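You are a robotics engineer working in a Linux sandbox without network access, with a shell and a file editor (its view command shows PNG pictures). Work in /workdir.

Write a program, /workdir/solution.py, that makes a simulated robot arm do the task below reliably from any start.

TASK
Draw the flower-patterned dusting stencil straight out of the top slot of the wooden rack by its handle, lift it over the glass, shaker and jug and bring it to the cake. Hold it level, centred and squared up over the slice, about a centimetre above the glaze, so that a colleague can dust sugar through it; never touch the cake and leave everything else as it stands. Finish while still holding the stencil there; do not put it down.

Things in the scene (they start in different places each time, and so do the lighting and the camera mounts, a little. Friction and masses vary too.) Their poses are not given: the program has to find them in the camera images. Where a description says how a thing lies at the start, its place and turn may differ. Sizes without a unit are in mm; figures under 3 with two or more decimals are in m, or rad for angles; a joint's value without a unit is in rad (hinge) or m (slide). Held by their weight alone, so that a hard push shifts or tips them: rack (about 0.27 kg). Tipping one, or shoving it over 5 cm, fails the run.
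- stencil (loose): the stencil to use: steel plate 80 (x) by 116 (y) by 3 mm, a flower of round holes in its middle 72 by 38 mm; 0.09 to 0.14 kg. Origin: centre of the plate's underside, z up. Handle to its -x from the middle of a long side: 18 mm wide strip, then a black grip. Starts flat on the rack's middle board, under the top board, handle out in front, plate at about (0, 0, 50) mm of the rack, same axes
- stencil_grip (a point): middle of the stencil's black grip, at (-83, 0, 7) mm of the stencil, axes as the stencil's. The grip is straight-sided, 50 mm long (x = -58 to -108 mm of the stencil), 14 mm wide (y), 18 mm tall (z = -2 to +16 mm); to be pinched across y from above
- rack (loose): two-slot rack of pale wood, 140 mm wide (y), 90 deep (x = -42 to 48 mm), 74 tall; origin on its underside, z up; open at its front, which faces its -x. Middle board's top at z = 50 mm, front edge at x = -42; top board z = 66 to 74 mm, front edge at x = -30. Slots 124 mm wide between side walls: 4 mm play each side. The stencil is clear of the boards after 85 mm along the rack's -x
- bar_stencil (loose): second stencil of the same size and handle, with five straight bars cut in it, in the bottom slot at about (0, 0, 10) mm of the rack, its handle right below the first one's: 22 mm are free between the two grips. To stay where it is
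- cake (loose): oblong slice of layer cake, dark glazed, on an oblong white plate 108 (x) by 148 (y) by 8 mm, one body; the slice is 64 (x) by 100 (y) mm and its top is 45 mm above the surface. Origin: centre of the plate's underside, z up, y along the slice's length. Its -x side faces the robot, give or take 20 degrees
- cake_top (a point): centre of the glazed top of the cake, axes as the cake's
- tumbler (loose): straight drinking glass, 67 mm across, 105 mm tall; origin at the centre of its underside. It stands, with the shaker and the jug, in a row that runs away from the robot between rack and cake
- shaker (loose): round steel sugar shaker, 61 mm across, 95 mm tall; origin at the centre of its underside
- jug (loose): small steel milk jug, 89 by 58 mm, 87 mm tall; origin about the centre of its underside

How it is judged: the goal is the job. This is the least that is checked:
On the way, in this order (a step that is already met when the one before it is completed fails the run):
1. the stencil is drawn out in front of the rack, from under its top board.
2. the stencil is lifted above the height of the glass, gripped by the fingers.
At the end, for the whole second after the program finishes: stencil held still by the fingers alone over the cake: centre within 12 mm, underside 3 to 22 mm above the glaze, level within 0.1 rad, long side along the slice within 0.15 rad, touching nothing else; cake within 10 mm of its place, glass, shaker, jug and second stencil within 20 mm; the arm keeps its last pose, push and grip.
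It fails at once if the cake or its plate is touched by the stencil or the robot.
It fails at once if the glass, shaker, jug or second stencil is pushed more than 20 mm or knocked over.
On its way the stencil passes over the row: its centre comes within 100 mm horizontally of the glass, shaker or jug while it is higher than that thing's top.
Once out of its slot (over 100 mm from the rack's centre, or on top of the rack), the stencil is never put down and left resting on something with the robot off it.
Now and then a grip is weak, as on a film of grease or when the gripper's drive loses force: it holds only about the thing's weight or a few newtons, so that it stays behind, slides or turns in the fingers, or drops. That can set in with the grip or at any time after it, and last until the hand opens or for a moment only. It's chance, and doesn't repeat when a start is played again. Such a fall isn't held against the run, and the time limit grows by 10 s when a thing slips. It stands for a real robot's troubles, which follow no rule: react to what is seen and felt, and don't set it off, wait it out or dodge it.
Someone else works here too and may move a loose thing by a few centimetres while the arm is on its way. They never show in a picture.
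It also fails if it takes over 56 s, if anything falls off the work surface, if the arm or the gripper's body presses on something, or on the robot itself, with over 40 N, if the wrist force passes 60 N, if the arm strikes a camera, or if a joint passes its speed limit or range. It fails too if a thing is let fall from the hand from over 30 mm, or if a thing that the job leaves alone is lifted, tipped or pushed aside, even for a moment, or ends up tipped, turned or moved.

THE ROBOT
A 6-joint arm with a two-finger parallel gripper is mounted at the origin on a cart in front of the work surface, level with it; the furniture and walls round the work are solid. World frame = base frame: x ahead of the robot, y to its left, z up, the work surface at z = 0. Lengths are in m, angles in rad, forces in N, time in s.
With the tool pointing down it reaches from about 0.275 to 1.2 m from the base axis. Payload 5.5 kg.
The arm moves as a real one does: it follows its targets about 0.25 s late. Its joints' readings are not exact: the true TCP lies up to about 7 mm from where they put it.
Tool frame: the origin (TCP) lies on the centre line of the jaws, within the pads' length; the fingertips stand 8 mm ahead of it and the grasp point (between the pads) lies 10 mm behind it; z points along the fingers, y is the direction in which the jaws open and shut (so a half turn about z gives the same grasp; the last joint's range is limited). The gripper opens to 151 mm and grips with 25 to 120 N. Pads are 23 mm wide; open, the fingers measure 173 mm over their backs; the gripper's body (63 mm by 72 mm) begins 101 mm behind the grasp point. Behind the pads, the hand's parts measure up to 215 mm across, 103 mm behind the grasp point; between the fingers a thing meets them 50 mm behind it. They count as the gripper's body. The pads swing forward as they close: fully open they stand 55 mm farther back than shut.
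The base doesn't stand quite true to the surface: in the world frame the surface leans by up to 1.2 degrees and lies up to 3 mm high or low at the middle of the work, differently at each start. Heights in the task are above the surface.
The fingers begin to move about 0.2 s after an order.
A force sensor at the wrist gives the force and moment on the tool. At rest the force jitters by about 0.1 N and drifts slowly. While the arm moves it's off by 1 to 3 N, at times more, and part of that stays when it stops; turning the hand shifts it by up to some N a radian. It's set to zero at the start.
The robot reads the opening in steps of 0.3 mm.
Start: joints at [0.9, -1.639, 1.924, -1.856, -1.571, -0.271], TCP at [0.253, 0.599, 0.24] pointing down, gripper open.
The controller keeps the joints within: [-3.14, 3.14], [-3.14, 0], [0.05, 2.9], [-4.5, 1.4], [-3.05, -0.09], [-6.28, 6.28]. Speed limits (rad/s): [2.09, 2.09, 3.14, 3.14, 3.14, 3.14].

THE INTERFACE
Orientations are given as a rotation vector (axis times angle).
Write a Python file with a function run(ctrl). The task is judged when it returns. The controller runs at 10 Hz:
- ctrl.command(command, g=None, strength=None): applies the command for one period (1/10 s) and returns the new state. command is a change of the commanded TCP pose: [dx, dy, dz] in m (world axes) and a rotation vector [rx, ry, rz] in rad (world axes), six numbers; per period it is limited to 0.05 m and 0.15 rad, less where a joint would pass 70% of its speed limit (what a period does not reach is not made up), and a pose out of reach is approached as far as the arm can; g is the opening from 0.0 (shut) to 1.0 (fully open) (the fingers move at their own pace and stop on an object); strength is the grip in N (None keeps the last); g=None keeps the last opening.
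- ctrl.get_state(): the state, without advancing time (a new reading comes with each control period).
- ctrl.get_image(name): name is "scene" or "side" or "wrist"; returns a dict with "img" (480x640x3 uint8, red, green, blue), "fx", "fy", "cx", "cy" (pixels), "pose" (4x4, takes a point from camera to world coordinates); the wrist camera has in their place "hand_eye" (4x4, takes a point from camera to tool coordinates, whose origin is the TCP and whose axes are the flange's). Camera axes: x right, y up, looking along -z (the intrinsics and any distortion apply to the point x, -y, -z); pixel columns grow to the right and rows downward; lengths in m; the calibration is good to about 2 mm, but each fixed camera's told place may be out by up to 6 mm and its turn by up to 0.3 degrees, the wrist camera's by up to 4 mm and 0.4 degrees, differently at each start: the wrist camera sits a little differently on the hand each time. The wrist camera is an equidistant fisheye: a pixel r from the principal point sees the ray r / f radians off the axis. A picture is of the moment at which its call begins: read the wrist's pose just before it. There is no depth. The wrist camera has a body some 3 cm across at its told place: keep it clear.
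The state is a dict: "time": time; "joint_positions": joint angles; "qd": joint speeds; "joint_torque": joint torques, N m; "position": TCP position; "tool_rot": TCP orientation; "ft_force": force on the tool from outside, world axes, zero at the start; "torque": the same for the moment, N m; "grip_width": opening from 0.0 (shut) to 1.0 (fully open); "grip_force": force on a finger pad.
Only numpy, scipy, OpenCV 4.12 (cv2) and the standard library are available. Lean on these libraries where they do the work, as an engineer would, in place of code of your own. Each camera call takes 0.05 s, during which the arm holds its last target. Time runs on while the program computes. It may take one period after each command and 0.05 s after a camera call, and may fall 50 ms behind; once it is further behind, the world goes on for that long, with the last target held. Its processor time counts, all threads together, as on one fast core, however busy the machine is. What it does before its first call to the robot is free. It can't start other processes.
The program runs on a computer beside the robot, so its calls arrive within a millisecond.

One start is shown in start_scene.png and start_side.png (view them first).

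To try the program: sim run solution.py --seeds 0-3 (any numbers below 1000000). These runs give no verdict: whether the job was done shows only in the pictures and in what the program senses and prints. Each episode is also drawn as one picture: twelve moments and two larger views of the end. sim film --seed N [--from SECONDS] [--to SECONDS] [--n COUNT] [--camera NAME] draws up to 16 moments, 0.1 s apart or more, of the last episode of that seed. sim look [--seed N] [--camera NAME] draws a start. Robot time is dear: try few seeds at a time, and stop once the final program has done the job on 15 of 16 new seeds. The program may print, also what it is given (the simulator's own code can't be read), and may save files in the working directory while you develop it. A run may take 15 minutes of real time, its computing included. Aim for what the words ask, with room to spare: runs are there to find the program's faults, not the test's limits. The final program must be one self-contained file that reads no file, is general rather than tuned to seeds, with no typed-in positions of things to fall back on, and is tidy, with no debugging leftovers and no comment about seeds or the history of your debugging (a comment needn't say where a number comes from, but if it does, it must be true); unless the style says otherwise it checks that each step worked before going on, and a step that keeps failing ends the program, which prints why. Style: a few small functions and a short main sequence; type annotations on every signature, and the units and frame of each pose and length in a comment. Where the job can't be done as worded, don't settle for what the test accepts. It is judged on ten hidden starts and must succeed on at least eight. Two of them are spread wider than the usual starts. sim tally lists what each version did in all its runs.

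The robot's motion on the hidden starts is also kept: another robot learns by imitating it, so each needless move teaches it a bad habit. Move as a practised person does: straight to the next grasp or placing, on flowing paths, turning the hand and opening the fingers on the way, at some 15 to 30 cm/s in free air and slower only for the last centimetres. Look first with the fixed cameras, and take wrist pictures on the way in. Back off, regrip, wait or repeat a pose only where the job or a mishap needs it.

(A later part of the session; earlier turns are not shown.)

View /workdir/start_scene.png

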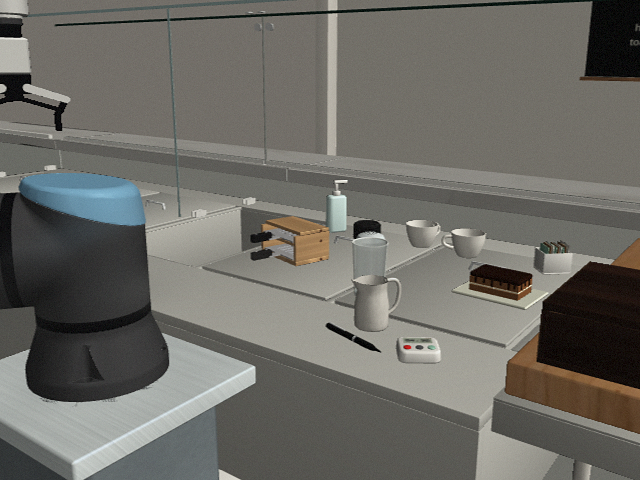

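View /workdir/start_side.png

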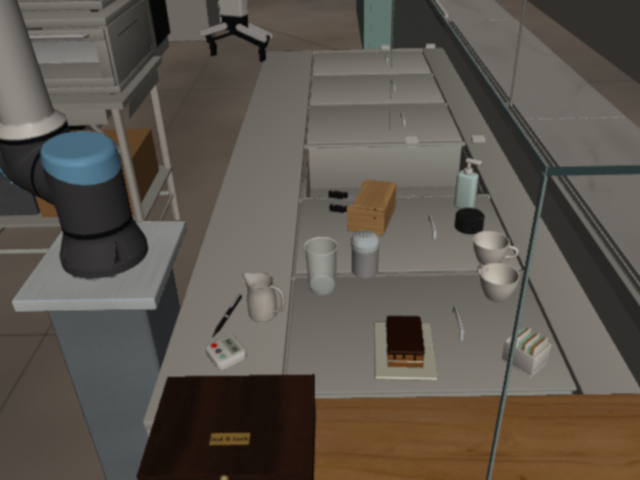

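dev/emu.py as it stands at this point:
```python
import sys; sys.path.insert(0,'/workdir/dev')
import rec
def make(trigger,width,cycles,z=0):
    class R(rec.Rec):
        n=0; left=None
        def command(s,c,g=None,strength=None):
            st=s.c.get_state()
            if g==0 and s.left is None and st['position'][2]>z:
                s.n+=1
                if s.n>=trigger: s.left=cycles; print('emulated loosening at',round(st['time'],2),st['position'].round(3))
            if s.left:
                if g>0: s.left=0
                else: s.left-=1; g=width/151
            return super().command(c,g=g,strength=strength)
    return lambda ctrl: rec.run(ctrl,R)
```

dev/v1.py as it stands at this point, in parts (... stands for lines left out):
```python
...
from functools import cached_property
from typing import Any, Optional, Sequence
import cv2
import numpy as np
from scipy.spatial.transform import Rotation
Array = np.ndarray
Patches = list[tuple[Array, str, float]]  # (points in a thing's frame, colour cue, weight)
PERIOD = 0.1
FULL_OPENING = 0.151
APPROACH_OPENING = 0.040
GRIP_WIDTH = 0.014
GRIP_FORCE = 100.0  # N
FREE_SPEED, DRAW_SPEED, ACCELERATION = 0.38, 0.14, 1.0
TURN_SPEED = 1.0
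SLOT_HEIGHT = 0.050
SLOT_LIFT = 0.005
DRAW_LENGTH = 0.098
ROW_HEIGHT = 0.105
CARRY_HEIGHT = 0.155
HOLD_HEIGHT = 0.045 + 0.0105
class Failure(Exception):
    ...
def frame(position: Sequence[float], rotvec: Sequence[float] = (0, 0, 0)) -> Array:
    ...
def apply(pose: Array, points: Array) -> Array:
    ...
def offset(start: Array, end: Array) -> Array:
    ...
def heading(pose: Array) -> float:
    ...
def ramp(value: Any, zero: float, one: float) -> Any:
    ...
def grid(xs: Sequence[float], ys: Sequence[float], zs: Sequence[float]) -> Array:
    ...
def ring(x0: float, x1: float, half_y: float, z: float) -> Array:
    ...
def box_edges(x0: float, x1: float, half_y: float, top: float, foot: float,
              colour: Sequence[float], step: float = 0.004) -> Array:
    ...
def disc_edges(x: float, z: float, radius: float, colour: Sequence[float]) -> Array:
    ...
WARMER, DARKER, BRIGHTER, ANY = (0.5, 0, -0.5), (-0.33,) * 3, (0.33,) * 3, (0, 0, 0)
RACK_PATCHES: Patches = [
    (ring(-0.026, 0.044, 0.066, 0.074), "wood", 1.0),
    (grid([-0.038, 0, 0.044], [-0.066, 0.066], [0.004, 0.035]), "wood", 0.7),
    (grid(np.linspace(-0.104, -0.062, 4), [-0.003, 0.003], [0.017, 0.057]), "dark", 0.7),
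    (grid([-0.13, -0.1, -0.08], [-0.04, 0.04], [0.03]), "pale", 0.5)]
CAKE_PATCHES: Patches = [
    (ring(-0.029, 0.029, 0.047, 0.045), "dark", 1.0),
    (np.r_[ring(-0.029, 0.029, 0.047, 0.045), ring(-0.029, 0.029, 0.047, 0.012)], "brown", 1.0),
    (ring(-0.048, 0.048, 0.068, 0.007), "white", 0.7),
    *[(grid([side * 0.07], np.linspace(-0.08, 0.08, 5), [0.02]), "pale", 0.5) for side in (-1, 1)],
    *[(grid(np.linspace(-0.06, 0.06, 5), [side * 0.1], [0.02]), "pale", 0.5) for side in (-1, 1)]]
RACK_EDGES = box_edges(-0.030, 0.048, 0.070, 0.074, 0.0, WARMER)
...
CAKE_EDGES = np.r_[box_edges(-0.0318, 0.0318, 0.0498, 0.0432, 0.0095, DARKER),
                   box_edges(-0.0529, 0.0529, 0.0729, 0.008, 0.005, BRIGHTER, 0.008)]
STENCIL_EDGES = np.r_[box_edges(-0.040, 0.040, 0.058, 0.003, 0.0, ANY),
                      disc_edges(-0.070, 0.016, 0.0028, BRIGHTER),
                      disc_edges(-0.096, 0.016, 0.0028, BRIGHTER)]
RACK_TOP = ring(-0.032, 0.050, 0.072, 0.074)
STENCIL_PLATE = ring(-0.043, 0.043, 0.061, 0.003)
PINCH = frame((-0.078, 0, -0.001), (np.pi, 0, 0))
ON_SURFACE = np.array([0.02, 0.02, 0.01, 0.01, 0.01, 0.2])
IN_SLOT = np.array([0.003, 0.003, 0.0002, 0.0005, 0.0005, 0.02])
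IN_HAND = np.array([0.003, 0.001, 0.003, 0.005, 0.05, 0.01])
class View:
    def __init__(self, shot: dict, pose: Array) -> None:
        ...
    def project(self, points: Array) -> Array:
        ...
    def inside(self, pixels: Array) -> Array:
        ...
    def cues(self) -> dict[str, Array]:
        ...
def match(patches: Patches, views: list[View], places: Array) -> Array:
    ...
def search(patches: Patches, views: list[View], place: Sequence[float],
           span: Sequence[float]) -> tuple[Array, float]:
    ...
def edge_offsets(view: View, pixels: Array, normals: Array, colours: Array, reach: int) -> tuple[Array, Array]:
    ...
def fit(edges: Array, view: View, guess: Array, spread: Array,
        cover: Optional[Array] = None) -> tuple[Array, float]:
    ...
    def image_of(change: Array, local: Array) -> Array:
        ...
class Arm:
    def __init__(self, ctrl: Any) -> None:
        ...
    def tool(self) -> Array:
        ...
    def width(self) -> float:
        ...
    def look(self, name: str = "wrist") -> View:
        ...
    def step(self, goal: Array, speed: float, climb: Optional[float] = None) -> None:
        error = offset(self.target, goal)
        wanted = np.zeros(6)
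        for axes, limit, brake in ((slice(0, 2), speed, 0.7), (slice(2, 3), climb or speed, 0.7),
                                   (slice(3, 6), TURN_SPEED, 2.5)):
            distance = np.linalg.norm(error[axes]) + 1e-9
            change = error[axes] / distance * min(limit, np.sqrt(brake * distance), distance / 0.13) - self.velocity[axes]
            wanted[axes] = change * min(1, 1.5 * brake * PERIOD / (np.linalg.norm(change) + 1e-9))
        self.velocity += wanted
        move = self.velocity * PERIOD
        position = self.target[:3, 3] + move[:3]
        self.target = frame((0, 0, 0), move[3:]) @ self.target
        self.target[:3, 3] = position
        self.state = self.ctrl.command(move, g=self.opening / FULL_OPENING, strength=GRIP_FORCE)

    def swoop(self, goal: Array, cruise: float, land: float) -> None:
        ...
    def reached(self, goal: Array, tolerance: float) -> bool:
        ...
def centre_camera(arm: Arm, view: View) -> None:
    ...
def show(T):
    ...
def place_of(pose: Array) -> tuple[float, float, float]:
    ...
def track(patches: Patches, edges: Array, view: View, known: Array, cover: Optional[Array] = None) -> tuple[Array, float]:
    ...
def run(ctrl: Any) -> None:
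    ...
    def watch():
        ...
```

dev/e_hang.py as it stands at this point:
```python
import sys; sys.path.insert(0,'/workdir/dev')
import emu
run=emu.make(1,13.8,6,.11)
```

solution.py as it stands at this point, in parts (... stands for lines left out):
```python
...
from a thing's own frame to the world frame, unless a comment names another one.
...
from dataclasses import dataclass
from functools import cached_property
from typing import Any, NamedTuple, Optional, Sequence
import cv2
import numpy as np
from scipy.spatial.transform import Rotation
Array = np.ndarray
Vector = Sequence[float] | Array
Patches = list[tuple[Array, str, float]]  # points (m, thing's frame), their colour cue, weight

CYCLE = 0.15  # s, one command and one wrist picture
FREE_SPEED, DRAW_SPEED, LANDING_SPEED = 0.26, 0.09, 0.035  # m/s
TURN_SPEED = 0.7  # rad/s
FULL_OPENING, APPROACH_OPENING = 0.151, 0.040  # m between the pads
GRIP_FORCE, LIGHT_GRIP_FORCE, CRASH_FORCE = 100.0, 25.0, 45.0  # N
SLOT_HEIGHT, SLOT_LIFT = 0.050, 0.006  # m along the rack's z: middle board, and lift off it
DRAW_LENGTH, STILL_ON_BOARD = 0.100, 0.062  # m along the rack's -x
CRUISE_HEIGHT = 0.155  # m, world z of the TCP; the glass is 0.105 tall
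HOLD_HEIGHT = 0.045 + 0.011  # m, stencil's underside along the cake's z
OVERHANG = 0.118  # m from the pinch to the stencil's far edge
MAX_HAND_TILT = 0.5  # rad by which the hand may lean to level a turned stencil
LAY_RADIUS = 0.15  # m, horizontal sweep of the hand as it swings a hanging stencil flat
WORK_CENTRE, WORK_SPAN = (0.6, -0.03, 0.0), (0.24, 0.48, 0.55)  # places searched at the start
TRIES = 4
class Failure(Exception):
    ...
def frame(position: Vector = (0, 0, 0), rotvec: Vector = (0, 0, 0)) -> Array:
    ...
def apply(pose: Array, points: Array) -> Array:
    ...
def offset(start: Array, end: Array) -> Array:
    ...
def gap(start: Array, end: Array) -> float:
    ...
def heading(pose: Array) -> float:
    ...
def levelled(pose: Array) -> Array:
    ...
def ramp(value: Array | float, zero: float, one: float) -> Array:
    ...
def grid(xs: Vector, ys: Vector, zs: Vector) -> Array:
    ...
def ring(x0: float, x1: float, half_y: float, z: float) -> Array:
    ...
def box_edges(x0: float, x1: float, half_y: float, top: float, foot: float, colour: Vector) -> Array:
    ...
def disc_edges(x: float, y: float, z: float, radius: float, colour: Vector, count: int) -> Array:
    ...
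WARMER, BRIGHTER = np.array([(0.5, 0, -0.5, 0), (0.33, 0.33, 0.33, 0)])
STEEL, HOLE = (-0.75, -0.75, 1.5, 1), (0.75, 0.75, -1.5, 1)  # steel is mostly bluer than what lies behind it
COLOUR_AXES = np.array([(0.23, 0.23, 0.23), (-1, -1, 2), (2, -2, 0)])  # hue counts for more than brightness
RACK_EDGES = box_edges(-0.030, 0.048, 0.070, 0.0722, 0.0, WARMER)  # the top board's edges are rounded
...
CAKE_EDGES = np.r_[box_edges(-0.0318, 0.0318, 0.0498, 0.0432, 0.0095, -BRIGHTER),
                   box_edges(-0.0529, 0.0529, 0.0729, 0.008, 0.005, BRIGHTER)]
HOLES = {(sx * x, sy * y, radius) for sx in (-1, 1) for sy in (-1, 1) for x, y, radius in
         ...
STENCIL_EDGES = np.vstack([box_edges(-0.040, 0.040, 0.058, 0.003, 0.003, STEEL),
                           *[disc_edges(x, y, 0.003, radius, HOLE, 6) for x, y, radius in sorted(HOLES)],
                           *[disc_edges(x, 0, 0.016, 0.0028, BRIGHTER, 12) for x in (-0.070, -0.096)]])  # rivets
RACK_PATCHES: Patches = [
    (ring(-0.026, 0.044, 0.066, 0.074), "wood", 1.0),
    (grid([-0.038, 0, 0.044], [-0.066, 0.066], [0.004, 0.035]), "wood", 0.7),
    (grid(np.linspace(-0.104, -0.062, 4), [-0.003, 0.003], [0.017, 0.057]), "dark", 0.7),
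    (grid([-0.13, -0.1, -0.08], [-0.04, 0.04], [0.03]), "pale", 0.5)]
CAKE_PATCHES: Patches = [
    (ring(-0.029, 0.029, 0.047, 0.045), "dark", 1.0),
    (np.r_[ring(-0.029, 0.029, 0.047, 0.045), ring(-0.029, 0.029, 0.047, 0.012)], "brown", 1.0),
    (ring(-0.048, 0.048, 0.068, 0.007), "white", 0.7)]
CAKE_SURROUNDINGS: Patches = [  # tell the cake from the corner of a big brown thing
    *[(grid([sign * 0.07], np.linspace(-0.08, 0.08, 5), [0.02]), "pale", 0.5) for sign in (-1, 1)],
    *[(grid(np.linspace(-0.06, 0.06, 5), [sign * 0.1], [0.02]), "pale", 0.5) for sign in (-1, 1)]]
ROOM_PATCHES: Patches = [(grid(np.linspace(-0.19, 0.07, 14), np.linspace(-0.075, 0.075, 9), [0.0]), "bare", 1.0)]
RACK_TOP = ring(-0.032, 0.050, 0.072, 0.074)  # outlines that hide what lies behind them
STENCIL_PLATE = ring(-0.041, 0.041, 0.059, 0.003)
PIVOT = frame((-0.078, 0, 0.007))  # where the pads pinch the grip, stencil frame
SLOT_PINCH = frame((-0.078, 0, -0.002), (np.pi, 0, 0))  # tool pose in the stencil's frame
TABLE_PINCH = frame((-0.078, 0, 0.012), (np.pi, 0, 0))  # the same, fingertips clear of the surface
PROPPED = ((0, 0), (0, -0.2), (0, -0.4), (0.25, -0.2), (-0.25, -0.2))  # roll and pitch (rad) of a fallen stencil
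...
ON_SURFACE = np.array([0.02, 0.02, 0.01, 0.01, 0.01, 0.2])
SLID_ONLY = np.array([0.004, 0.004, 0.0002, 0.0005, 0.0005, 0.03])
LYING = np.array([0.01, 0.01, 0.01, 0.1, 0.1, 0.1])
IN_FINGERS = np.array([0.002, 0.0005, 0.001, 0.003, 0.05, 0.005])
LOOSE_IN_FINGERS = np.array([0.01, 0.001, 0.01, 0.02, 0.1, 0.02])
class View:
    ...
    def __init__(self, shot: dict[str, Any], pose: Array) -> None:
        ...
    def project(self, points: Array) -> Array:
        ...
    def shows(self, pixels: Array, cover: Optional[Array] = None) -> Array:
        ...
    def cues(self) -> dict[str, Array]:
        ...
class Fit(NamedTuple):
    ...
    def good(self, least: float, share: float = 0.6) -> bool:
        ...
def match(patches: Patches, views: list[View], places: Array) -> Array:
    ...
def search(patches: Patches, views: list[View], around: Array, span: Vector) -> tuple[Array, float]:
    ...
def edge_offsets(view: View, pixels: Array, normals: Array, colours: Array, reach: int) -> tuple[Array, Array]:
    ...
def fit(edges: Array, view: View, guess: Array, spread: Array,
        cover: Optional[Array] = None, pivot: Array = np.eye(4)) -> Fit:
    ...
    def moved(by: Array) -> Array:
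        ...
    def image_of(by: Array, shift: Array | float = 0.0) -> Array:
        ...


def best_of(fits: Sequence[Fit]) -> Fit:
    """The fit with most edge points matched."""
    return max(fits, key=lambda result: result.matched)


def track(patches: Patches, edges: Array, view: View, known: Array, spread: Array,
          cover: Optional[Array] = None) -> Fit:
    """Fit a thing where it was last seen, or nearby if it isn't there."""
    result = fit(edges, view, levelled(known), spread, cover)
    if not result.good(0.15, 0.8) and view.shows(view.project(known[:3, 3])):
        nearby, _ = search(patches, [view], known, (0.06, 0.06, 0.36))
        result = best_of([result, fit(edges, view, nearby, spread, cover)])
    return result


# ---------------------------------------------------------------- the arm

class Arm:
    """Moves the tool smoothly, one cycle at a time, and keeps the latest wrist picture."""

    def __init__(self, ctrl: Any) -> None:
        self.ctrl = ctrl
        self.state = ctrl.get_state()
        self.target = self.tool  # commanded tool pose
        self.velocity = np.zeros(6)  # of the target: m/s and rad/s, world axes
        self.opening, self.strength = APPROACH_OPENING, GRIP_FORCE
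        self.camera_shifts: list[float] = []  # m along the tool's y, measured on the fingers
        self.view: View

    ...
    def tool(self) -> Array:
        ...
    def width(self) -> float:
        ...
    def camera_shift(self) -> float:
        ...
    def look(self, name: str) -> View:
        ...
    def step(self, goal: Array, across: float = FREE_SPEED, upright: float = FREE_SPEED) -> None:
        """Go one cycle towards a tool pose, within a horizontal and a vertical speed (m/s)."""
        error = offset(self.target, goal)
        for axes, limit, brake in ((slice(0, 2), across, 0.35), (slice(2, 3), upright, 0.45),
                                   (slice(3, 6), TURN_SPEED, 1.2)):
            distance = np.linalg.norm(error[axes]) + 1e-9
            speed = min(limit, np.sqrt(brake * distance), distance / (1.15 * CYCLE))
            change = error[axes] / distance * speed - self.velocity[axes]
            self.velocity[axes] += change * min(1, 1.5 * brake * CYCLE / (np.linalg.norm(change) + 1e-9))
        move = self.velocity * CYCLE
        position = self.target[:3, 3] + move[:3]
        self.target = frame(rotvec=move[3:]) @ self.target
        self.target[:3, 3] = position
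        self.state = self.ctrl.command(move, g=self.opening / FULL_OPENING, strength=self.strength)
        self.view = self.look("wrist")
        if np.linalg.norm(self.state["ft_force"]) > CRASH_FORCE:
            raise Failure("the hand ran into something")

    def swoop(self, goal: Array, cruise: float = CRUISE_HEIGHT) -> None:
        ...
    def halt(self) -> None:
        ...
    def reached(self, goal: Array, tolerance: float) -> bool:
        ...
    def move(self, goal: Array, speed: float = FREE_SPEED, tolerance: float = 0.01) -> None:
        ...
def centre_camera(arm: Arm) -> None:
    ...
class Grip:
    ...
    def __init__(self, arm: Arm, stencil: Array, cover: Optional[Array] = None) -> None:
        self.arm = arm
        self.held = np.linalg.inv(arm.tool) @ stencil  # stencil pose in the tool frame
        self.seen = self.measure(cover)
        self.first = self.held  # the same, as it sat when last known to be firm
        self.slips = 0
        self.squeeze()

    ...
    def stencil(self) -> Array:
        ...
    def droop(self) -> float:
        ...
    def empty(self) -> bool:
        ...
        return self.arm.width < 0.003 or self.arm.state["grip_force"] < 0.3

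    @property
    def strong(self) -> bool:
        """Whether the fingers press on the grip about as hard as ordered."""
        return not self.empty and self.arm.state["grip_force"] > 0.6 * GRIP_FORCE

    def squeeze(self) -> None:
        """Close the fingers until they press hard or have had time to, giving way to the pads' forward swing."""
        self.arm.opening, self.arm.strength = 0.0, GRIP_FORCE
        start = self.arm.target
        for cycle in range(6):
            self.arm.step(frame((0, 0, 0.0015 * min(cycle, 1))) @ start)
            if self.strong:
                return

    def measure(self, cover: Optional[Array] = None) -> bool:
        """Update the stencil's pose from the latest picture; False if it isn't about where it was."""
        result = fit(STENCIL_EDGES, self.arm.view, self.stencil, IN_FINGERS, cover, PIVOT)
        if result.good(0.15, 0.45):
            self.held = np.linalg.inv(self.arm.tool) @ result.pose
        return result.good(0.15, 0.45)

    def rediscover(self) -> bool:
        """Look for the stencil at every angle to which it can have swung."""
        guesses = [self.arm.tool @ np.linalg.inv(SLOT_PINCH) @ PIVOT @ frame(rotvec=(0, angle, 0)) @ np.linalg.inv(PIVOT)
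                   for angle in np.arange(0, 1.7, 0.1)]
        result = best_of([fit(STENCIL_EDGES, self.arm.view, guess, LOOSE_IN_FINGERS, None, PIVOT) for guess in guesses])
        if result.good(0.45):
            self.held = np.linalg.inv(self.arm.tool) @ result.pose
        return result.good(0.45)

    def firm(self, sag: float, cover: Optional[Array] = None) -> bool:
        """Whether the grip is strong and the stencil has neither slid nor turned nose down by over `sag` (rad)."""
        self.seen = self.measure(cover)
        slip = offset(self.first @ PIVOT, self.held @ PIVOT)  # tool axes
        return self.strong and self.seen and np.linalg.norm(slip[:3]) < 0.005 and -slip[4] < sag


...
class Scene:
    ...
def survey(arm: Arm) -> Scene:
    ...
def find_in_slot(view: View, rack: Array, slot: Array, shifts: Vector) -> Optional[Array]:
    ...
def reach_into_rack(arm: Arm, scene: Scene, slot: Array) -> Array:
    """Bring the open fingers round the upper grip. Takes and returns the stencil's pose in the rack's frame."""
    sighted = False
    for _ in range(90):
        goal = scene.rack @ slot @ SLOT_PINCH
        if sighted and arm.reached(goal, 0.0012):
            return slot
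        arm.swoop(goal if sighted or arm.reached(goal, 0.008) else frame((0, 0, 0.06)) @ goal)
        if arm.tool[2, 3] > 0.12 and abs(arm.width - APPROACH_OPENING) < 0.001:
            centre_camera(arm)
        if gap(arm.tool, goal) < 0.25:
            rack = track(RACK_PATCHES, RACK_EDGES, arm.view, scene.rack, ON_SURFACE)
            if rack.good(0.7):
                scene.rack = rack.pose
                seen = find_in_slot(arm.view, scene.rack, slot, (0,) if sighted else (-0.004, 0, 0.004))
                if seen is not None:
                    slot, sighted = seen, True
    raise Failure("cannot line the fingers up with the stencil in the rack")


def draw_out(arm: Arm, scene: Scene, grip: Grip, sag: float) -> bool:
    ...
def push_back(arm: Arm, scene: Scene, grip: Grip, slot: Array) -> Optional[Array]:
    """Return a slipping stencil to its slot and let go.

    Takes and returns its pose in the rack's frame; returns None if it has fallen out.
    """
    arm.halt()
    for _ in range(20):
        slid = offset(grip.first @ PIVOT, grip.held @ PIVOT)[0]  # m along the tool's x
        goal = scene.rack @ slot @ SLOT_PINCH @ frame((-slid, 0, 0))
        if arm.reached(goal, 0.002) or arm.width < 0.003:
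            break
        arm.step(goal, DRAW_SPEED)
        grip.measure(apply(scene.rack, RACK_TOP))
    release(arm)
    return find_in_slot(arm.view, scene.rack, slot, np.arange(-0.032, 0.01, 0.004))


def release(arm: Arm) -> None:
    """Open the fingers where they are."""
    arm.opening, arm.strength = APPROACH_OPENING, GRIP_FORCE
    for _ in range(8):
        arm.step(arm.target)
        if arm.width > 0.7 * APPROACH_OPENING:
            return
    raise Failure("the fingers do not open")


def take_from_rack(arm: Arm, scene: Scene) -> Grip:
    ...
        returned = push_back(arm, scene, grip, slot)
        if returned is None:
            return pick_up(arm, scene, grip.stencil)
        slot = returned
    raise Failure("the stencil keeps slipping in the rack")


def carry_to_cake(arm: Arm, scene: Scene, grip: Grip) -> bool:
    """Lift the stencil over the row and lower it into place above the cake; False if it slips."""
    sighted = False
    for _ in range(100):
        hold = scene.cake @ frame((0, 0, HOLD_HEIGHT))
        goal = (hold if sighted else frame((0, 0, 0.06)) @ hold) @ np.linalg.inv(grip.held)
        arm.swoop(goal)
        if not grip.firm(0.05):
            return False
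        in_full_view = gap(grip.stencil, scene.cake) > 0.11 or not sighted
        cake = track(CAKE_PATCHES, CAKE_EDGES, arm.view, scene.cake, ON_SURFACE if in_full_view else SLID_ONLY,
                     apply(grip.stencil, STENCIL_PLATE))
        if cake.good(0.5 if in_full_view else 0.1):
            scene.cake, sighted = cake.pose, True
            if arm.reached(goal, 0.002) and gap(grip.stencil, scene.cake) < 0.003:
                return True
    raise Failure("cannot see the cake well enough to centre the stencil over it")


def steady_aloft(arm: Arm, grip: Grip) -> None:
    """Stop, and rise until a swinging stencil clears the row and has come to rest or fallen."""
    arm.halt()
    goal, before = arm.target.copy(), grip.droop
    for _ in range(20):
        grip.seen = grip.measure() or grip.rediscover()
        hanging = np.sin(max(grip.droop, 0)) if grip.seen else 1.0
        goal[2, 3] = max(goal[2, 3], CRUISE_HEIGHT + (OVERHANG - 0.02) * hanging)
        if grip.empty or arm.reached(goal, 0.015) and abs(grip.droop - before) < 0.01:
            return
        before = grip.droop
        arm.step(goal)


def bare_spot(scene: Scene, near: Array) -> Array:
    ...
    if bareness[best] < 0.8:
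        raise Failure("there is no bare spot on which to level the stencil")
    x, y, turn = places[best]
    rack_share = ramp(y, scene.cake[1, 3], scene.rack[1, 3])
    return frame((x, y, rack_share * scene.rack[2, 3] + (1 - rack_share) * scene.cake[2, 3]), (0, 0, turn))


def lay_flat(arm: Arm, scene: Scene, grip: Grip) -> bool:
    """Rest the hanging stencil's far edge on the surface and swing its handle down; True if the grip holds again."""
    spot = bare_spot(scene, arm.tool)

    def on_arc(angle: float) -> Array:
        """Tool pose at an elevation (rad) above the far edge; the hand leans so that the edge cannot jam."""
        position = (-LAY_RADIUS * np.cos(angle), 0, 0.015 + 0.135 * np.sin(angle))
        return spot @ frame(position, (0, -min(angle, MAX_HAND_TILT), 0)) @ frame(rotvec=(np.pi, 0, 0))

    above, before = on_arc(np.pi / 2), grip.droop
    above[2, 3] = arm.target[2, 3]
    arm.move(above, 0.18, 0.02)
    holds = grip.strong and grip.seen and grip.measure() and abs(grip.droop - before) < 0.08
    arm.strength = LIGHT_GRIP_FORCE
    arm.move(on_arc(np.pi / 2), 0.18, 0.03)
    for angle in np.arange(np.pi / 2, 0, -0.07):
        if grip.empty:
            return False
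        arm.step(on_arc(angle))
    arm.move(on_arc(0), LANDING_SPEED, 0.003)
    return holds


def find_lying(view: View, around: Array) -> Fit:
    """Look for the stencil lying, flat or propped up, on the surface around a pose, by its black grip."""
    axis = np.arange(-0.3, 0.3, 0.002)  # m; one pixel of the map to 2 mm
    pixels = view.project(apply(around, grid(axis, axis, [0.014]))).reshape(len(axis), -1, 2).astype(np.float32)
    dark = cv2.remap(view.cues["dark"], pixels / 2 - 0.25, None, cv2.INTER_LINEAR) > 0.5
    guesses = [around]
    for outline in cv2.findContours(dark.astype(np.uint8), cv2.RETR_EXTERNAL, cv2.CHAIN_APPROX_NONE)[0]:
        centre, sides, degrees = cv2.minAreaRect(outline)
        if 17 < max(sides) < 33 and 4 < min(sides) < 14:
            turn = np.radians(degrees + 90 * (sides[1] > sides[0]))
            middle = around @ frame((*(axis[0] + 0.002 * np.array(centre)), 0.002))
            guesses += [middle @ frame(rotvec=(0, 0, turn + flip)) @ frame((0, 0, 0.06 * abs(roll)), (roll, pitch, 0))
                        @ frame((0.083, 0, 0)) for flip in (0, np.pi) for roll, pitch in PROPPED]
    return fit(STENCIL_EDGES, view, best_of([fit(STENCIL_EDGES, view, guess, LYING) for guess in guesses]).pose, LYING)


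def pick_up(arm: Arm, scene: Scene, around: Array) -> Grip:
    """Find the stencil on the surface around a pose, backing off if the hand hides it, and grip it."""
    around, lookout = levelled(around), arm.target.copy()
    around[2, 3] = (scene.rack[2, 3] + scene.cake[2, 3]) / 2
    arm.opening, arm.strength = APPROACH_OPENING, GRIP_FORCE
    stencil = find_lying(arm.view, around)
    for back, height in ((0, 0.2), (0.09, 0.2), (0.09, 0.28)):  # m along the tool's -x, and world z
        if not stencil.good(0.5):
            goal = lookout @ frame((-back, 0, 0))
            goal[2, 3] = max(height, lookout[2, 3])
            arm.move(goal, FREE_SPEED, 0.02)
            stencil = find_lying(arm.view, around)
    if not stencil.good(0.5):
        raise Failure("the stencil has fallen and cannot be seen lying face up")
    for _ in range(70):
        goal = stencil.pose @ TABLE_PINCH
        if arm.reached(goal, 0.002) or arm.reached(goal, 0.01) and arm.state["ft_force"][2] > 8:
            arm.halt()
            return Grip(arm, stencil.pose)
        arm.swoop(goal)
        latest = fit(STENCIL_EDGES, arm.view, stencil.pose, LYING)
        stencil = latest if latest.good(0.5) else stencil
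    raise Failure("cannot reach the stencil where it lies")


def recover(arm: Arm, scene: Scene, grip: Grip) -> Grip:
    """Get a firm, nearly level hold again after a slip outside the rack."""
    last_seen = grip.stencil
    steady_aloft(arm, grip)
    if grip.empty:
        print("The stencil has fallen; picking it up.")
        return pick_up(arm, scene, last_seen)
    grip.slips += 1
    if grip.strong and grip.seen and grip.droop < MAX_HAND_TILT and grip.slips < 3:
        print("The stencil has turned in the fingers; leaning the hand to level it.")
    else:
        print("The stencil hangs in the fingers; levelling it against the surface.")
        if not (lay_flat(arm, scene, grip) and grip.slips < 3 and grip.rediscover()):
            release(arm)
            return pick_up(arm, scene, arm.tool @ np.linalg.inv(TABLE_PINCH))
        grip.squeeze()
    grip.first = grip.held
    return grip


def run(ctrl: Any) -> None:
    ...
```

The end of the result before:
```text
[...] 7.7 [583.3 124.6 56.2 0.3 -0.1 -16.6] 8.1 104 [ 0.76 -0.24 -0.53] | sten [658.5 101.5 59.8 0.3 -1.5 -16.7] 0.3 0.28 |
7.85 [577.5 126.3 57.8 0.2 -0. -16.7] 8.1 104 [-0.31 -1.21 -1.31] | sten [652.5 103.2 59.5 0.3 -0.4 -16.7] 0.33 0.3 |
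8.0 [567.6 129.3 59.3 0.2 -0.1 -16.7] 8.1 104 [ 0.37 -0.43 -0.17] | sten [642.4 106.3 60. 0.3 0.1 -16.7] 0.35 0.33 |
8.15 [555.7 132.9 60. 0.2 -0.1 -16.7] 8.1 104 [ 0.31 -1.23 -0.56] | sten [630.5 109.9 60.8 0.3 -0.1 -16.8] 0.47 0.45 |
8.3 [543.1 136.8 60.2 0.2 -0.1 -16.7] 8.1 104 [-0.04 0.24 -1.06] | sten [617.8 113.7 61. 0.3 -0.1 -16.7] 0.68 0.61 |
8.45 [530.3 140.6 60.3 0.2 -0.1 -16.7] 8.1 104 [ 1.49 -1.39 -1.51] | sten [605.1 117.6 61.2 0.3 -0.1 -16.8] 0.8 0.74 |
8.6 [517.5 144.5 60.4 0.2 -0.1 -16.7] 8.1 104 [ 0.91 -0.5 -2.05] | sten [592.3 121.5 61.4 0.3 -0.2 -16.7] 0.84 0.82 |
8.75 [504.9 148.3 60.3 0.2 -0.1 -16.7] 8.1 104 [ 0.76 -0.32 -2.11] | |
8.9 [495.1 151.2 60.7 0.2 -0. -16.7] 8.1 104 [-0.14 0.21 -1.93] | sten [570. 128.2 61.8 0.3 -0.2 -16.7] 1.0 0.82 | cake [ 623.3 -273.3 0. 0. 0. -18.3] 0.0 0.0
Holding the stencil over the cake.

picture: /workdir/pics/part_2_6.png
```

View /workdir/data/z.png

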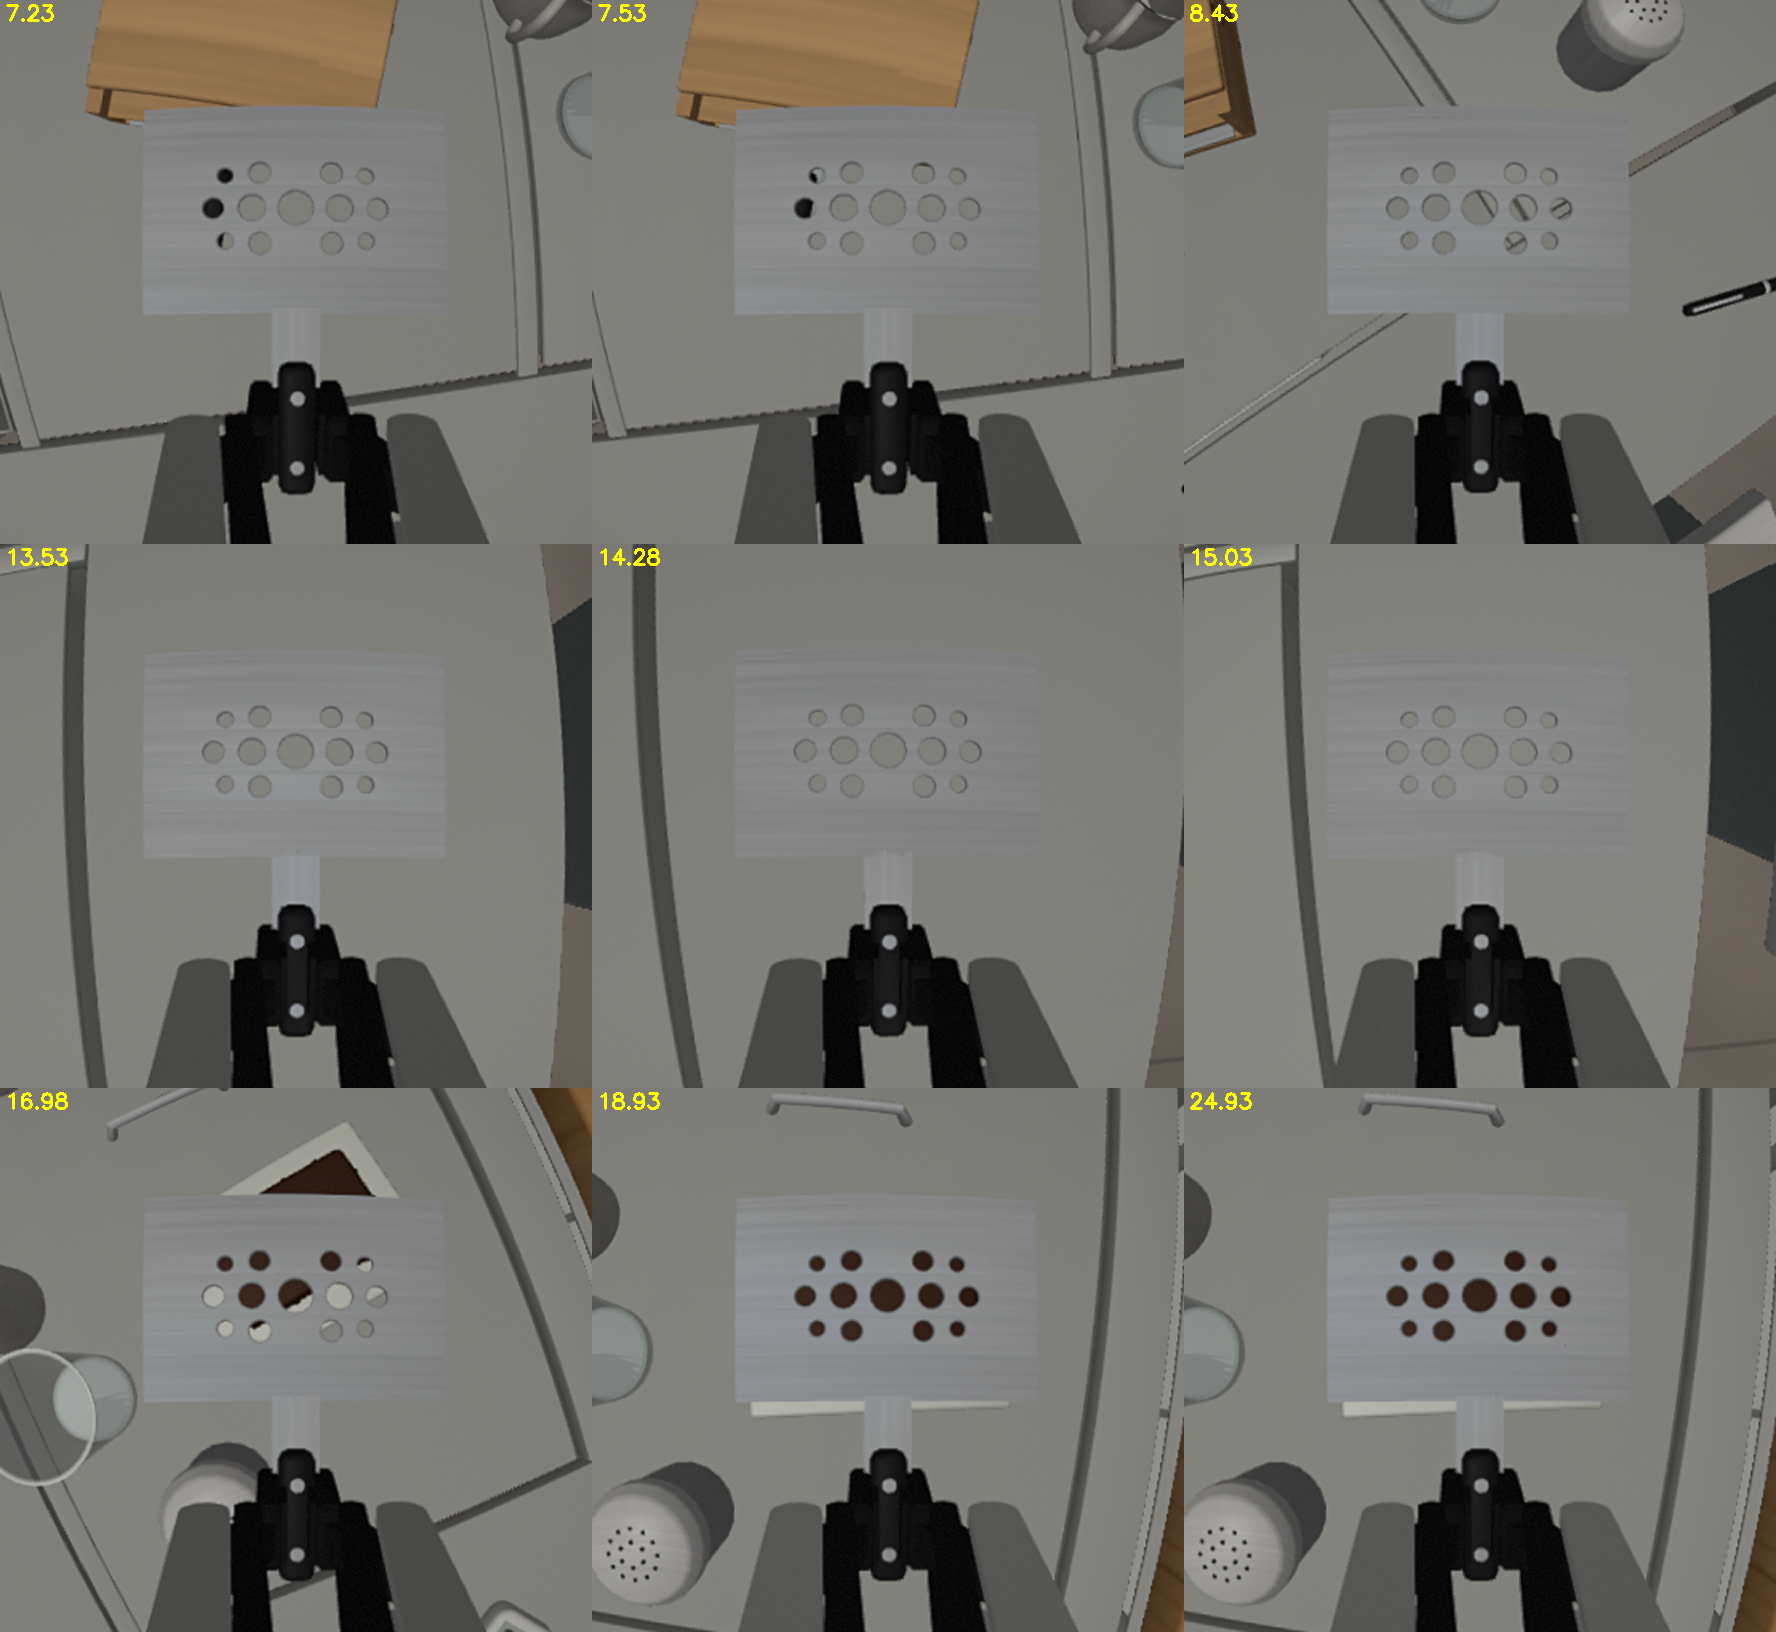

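```bash
cd /workdir; python3 - <<'E'
s=open('solution.py').read()
def rep(a,b):
    global s
    assert s.count(a)==1,(s.count(a),a); s=s.replace(a,b)
def between(x,y,new):
    global s
    a=s.index(x); b=s.index(y); s=s[:a]+new+s[b:]
rep("FULL_OPENING, APPROACH_OPENING = 0.151, 0.040  # m between the pads","FULL_OPENING, APPROACH_OPENING, LIGHT_PINCH = 0.151, 0.040, 0.0125  # m between the pads")
rep("GRIP_FORCE, LIGHT_GRIP_FORCE, CRASH_FORCE = 100.0, 25.0, 45.0","GRIP_FORCE, CRASH_FORCE = 100.0, 45.0")
rep("        self.opening, self.strength = APPROACH_OPENING, GRIP_FORCE\n","        self.opening = APPROACH_OPENING  # m, commanded\n")
rep("strength=self.strength","strength=GRIP_FORCE")
rep("self.arm.opening, self.arm.strength = 0.0, GRIP_FORCE","self.arm.opening = 0.0")
s=s.replace("arm.opening, arm.strength = APPROACH_OPENING, GRIP_FORCE","arm.opening = APPROACH_OPENING")
rep("scene.rack @ slot @ SLOT_PINCH @ frame((-slid, 0, 0))","scene.rack @ slot @ frame((-slid, 0, SLOT_LIFT / 2)) @ SLOT_PINCH")
between("def track(","# ---------------------------------------------------------------- the arm",'''def track(patches: Patches, edges: Array, view: View, known: Array, cover: Optional[Array] = None) -> Fit:
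    """Fit a thing on the surface where it was last seen, or nearby if it isn't there."""
    result = fit(edges, view, levelled(known), ON_SURFACE, cover)
    if not result.good(0.3, 0.8) and view.shows(view.project(known[:3, 3])):
        nearby, _ = search(patches, [view], known, (0.06, 0.06, 0.36))
        result = best_of([result, fit(edges, view, nearby, ON_SURFACE, cover)])
    return result


''')
rep("arm.view, scene.rack, ON_SURFACE)","arm.view, scene.rack)")
between("def carry_to_cake(","def steady_aloft",'''def watch_cake(view: View, scene: Scene, stencil: Array, sighted: bool) -> bool:
    """Update the cake's pose; once the stencil hides most of it, only by small shifts. False if it isn't seen."""
    cover = apply(stencil, STENCIL_PLATE)
    if sighted and gap(stencil, scene.cake) < 0.11:
        result, least = fit(CAKE_EDGES, view, scene.cake, SLID_ONLY, cover), 0.12
    else:
        result, least = track(CAKE_PATCHES, CAKE_EDGES, view, scene.cake, cover), 0.4
    if result.good(least, 0.7):
        scene.cake = result.pose
    return result.good(least, 0.7)


def carry_to_cake(arm: Arm, scene: Scene, grip: Grip) -> bool:
    """Lift the stencil over the row and lower it into place above the cake; False if it slips."""
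    sighted, stalled, lookout = False, 0, (0, 0, 0.1)  # m from the hold, cake's axes: where to go until it is sighted
    for _ in range(130):
        hold = scene.cake @ frame((0, 0, HOLD_HEIGHT))
        goal = (hold if sighted else hold @ frame(lookout)) @ np.linalg.inv(grip.held)
        arm.swoop(goal)
        if not grip.firm(0.05):
            return False
        seen = watch_cake(arm.view, scene, grip.stencil, sighted)
        if seen and sighted and arm.reached(goal, 0.002) and gap(grip.stencil, scene.cake) < 0.003:
            return True
        sighted |= seen
        stalled += arm.reached(goal, 0.004) and not seen
        if stalled > 2:
            print("The cake is not where it was; backing off to look.")
            sighted, stalled, lookout = False, 0, (-0.14, 0, 0.1)
    raise Failure("cannot see the cake well enough to centre the stencil over it")


''')
between("def lay_flat(","def find_lying",'''def on_arc(spot: Array, angle: float) -> Array:
    """Tool pose at an elevation (rad) on an arc down behind a spot, leaning so that the stencil cannot jam."""
    position = (-LAY_RADIUS * np.cos(angle), 0, 0.015 + 0.135 * np.sin(angle))
    return spot @ frame(position, (0, -min(angle, MAX_HAND_TILT), 0)) @ frame(rotvec=(np.pi, 0, 0))


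def level_on_surface(arm: Arm, scene: Scene, grip: Grip) -> bool:
    """Rest the stencil's far edge on a bare spot and swing its handle down, unless it needs that no longer.

    Returns whether the fingers hold it firmly again.
    """
    spot, droop = bare_spot(scene, arm.tool), grip.droop
    above = on_arc(spot, np.pi / 2)
    for _ in range(50):
        above[2, 3] = max(arm.target[2, 3], grip.clear_height)
        arm.step(above, 0.18)
        grip.seen = grip.measure()
        if grip.usable or grip.empty:
            return grip.usable
        if arm.reached(above, 0.02):
            break
    holds = grip.strong and grip.seen and abs(grip.droop - droop) < 0.08  # it has followed the leaning hand
    arm.opening = LIGHT_PINCH
    arm.move(on_arc(spot, np.pi / 2), 0.18, 0.03)
    for angle in np.arange(np.pi / 2, 0, -0.08):
        arm.step(on_arc(spot, angle))
    arm.move(on_arc(spot, 0), LANDING_SPEED, 0.003)
    if holds:
        grip.squeeze()
    return holds and grip.rediscover() and grip.usable


''')
between("def recover(","def run(",'''def recover(arm: Arm, scene: Scene, grip: Grip) -> Grip:
    """Get a firm, nearly level hold again after a slip outside the rack."""
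    grip.slips += 1
    steady_aloft(arm, grip)
    if grip.usable or not grip.empty and level_on_surface(arm, scene, grip):
        print("The stencil has turned in the fingers; leaning the hand to keep it level.")
        grip.first = grip.held
        return grip
    print("The stencil has slipped from the grip; picking it up again.")
    release(arm)
    return pick_up(arm, scene, arm.tool @ np.linalg.inv(TABLE_PINCH))


''')
rep('''        hanging = np.sin(max(grip.droop, 0)) if grip.seen else 1.0
        goal[2, 3] = max(goal[2, 3], CRUISE_HEIGHT + (OVERHANG - 0.02) * hanging)
''','''        goal[2, 3] = max(goal[2, 3], grip.clear_height)
''')
rep('''    def squeeze(self)''','''    @property
    def usable(self) -> bool:
        """Whether a hold that has slipped is fit to go on with."""
        return self.strong and self.seen and self.droop < MAX_HAND_TILT and self.slips < 3

    @property
    def clear_height(self) -> float:
        """Height (m, world z) of the TCP at which the drooping stencil clears the row."""
        return CRUISE_HEIGHT + OVERHANG * (np.sin(max(self.droop, 0)) if self.seen else 1)

    def squeeze(self)''')
rep('''    def measure(self, cover: Optional[Array] = None) -> bool:
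        """Update the stencil's pose from the latest picture; False if it isn't about where it was."""
        result = fit(STENCIL_EDGES, self.arm.view, self.stencil, IN_FINGERS, cover, PIVOT)
        if result.good(0.15, 0.45):
            self.held = np.linalg.inv(self.arm.tool) @ result.pose
        return result.good(0.15, 0.45)
''','''    def accept(self, result: Fit) -> bool:
        """Take a fit as the stencil's pose if it is good; returns whether it was."""
        self.seen = result.good(0.15, 0.5)
        if self.seen:
            self.held = np.linalg.inv(self.arm.tool) @ result.pose
        return self.seen

    def measure(self, cover: Optional[Array] = None) -> bool:
        """Update the stencil's pose from the latest picture; False if it isn't about where it was."""
        return self.accept(fit(STENCIL_EDGES, self.arm.view, self.stencil, IN_FINGERS, cover, PIVOT))
''')
rep('''        result = best_of([fit(STENCIL_EDGES, self.arm.view, guess, LOOSE_IN_FINGERS, None, PIVOT) for guess in guesses])
        if result.good(0.45):
            self.held = np.linalg.inv(self.arm.tool) @ result.pose
        return result.good(0.45)
''','''        return self.accept(best_of([fit(STENCIL_EDGES, self.arm.view, guess, LOOSE_IN_FINGERS, None, PIVOT)
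                                    for guess in guesses]))
''')
rep('''        self.seen = self.measure(cover)
        self.first''','''        self.seen = True  # whether the latest picture bears that pose out
        self.measure(cover)
        self.first''')
rep('''        self.seen = self.measure(cover)
        slip''','''        self.measure(cover)
        slip''')
rep('''        grip.seen = grip.measure() or grip.rediscover()
''','''        if not grip.measure():
            grip.rediscover()
''')
rep("        grip.seen = grip.measure()\n","        grip.measure()\n")
open('solution.py','w').write(s)
E
mk(){ echo "import sys; sys.path.insert(0,'/workdir/dev')
import emu
run=emu.make($2,$3,$4,$5)" > dev/e_$1.py; }
mk out 8 20 3 0; mk hang 1 13.95 5 .09;  mk weak 1 13.93 999 .09; mk brief 3 13.8 3 .11
for m in out:9 hang:0 weak:6 brief:3; do sim run dev/e_${m%:*}.py --seeds ${m#*:} > data/o_${m%:*}.txt & done; wait; cat data/o_*.txt
```

```text
seed 3: ran (24.03 s, 0.18 s of it while the program computed)
  peaks (forces smoothed over 0.04 s; joint_speed as a share of its limit): {'wrist_N': 13.23, 'joint_speed': 0.33}
  printed:
    /workdir/data/r23182_2493
    emulated loosening at 8.18 [ 0.465 -0.269  0.142]
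    The stencil has slipped from the grip; picking it up again.
    Holding the stencil over the cake.
    end t 22.13
seed 3 drawn, picture: /workdir/pics/film_40_3.png
1 run
seed 0: ran (23.46 s, 0.21 s of it while the program computed)
  peaks (forces smoothed over 0.04 s; joint_speed as a share of its limit): {'wrist_N': 12.73, 'joint_speed': 0.36}
  printed:
    /workdir/data/r23182_2497
    emulated loosening at 6.49 [0.483 0.137 0.097]
    The stencil has slipped from the grip; picking it up again.
    Holding the stencil over the cake.
    end t 21.49
seed 0 drawn, picture: /workdir/pics/film_41_0.png
1 run
seed 9: ran (18.22 s, 0.23 s of it while the program computed)
  peaks (forces smoothed over 0.04 s; joint_speed as a share of its limit): {'wrist_N': 12.98, 'joint_speed': 0.33}
  printed:
    /workdir/data/r23182_2492
    emulated loosening at 6.86 [ 0.51  -0.378  0.061]
    The stencil slips in the rack; gripping it again.
    Holding the stencil over the cake.
    end t 16.38
seed 9 drawn, picture: /workdir/pics/film_38_9.png
1 run
seed 6: ran (22.15 s, 0.1 s of it while the program computed)
  peaks (forces smoothed over 0.04 s; joint_speed as a share of its limit): {'wrist_N': 12.75, 'joint_speed': 0.43}
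  printed:
    /workdir/data/r23182_2496
    emulated loosening at 6.05 [0.473 0.131 0.097]
    The stencil has slipped from the grip; picking it up again.
    Holding the stencil over the cake.
    end t 20.3
seed 6 drawn, picture: /workdir/pics/film_39_6.png
1 run
```

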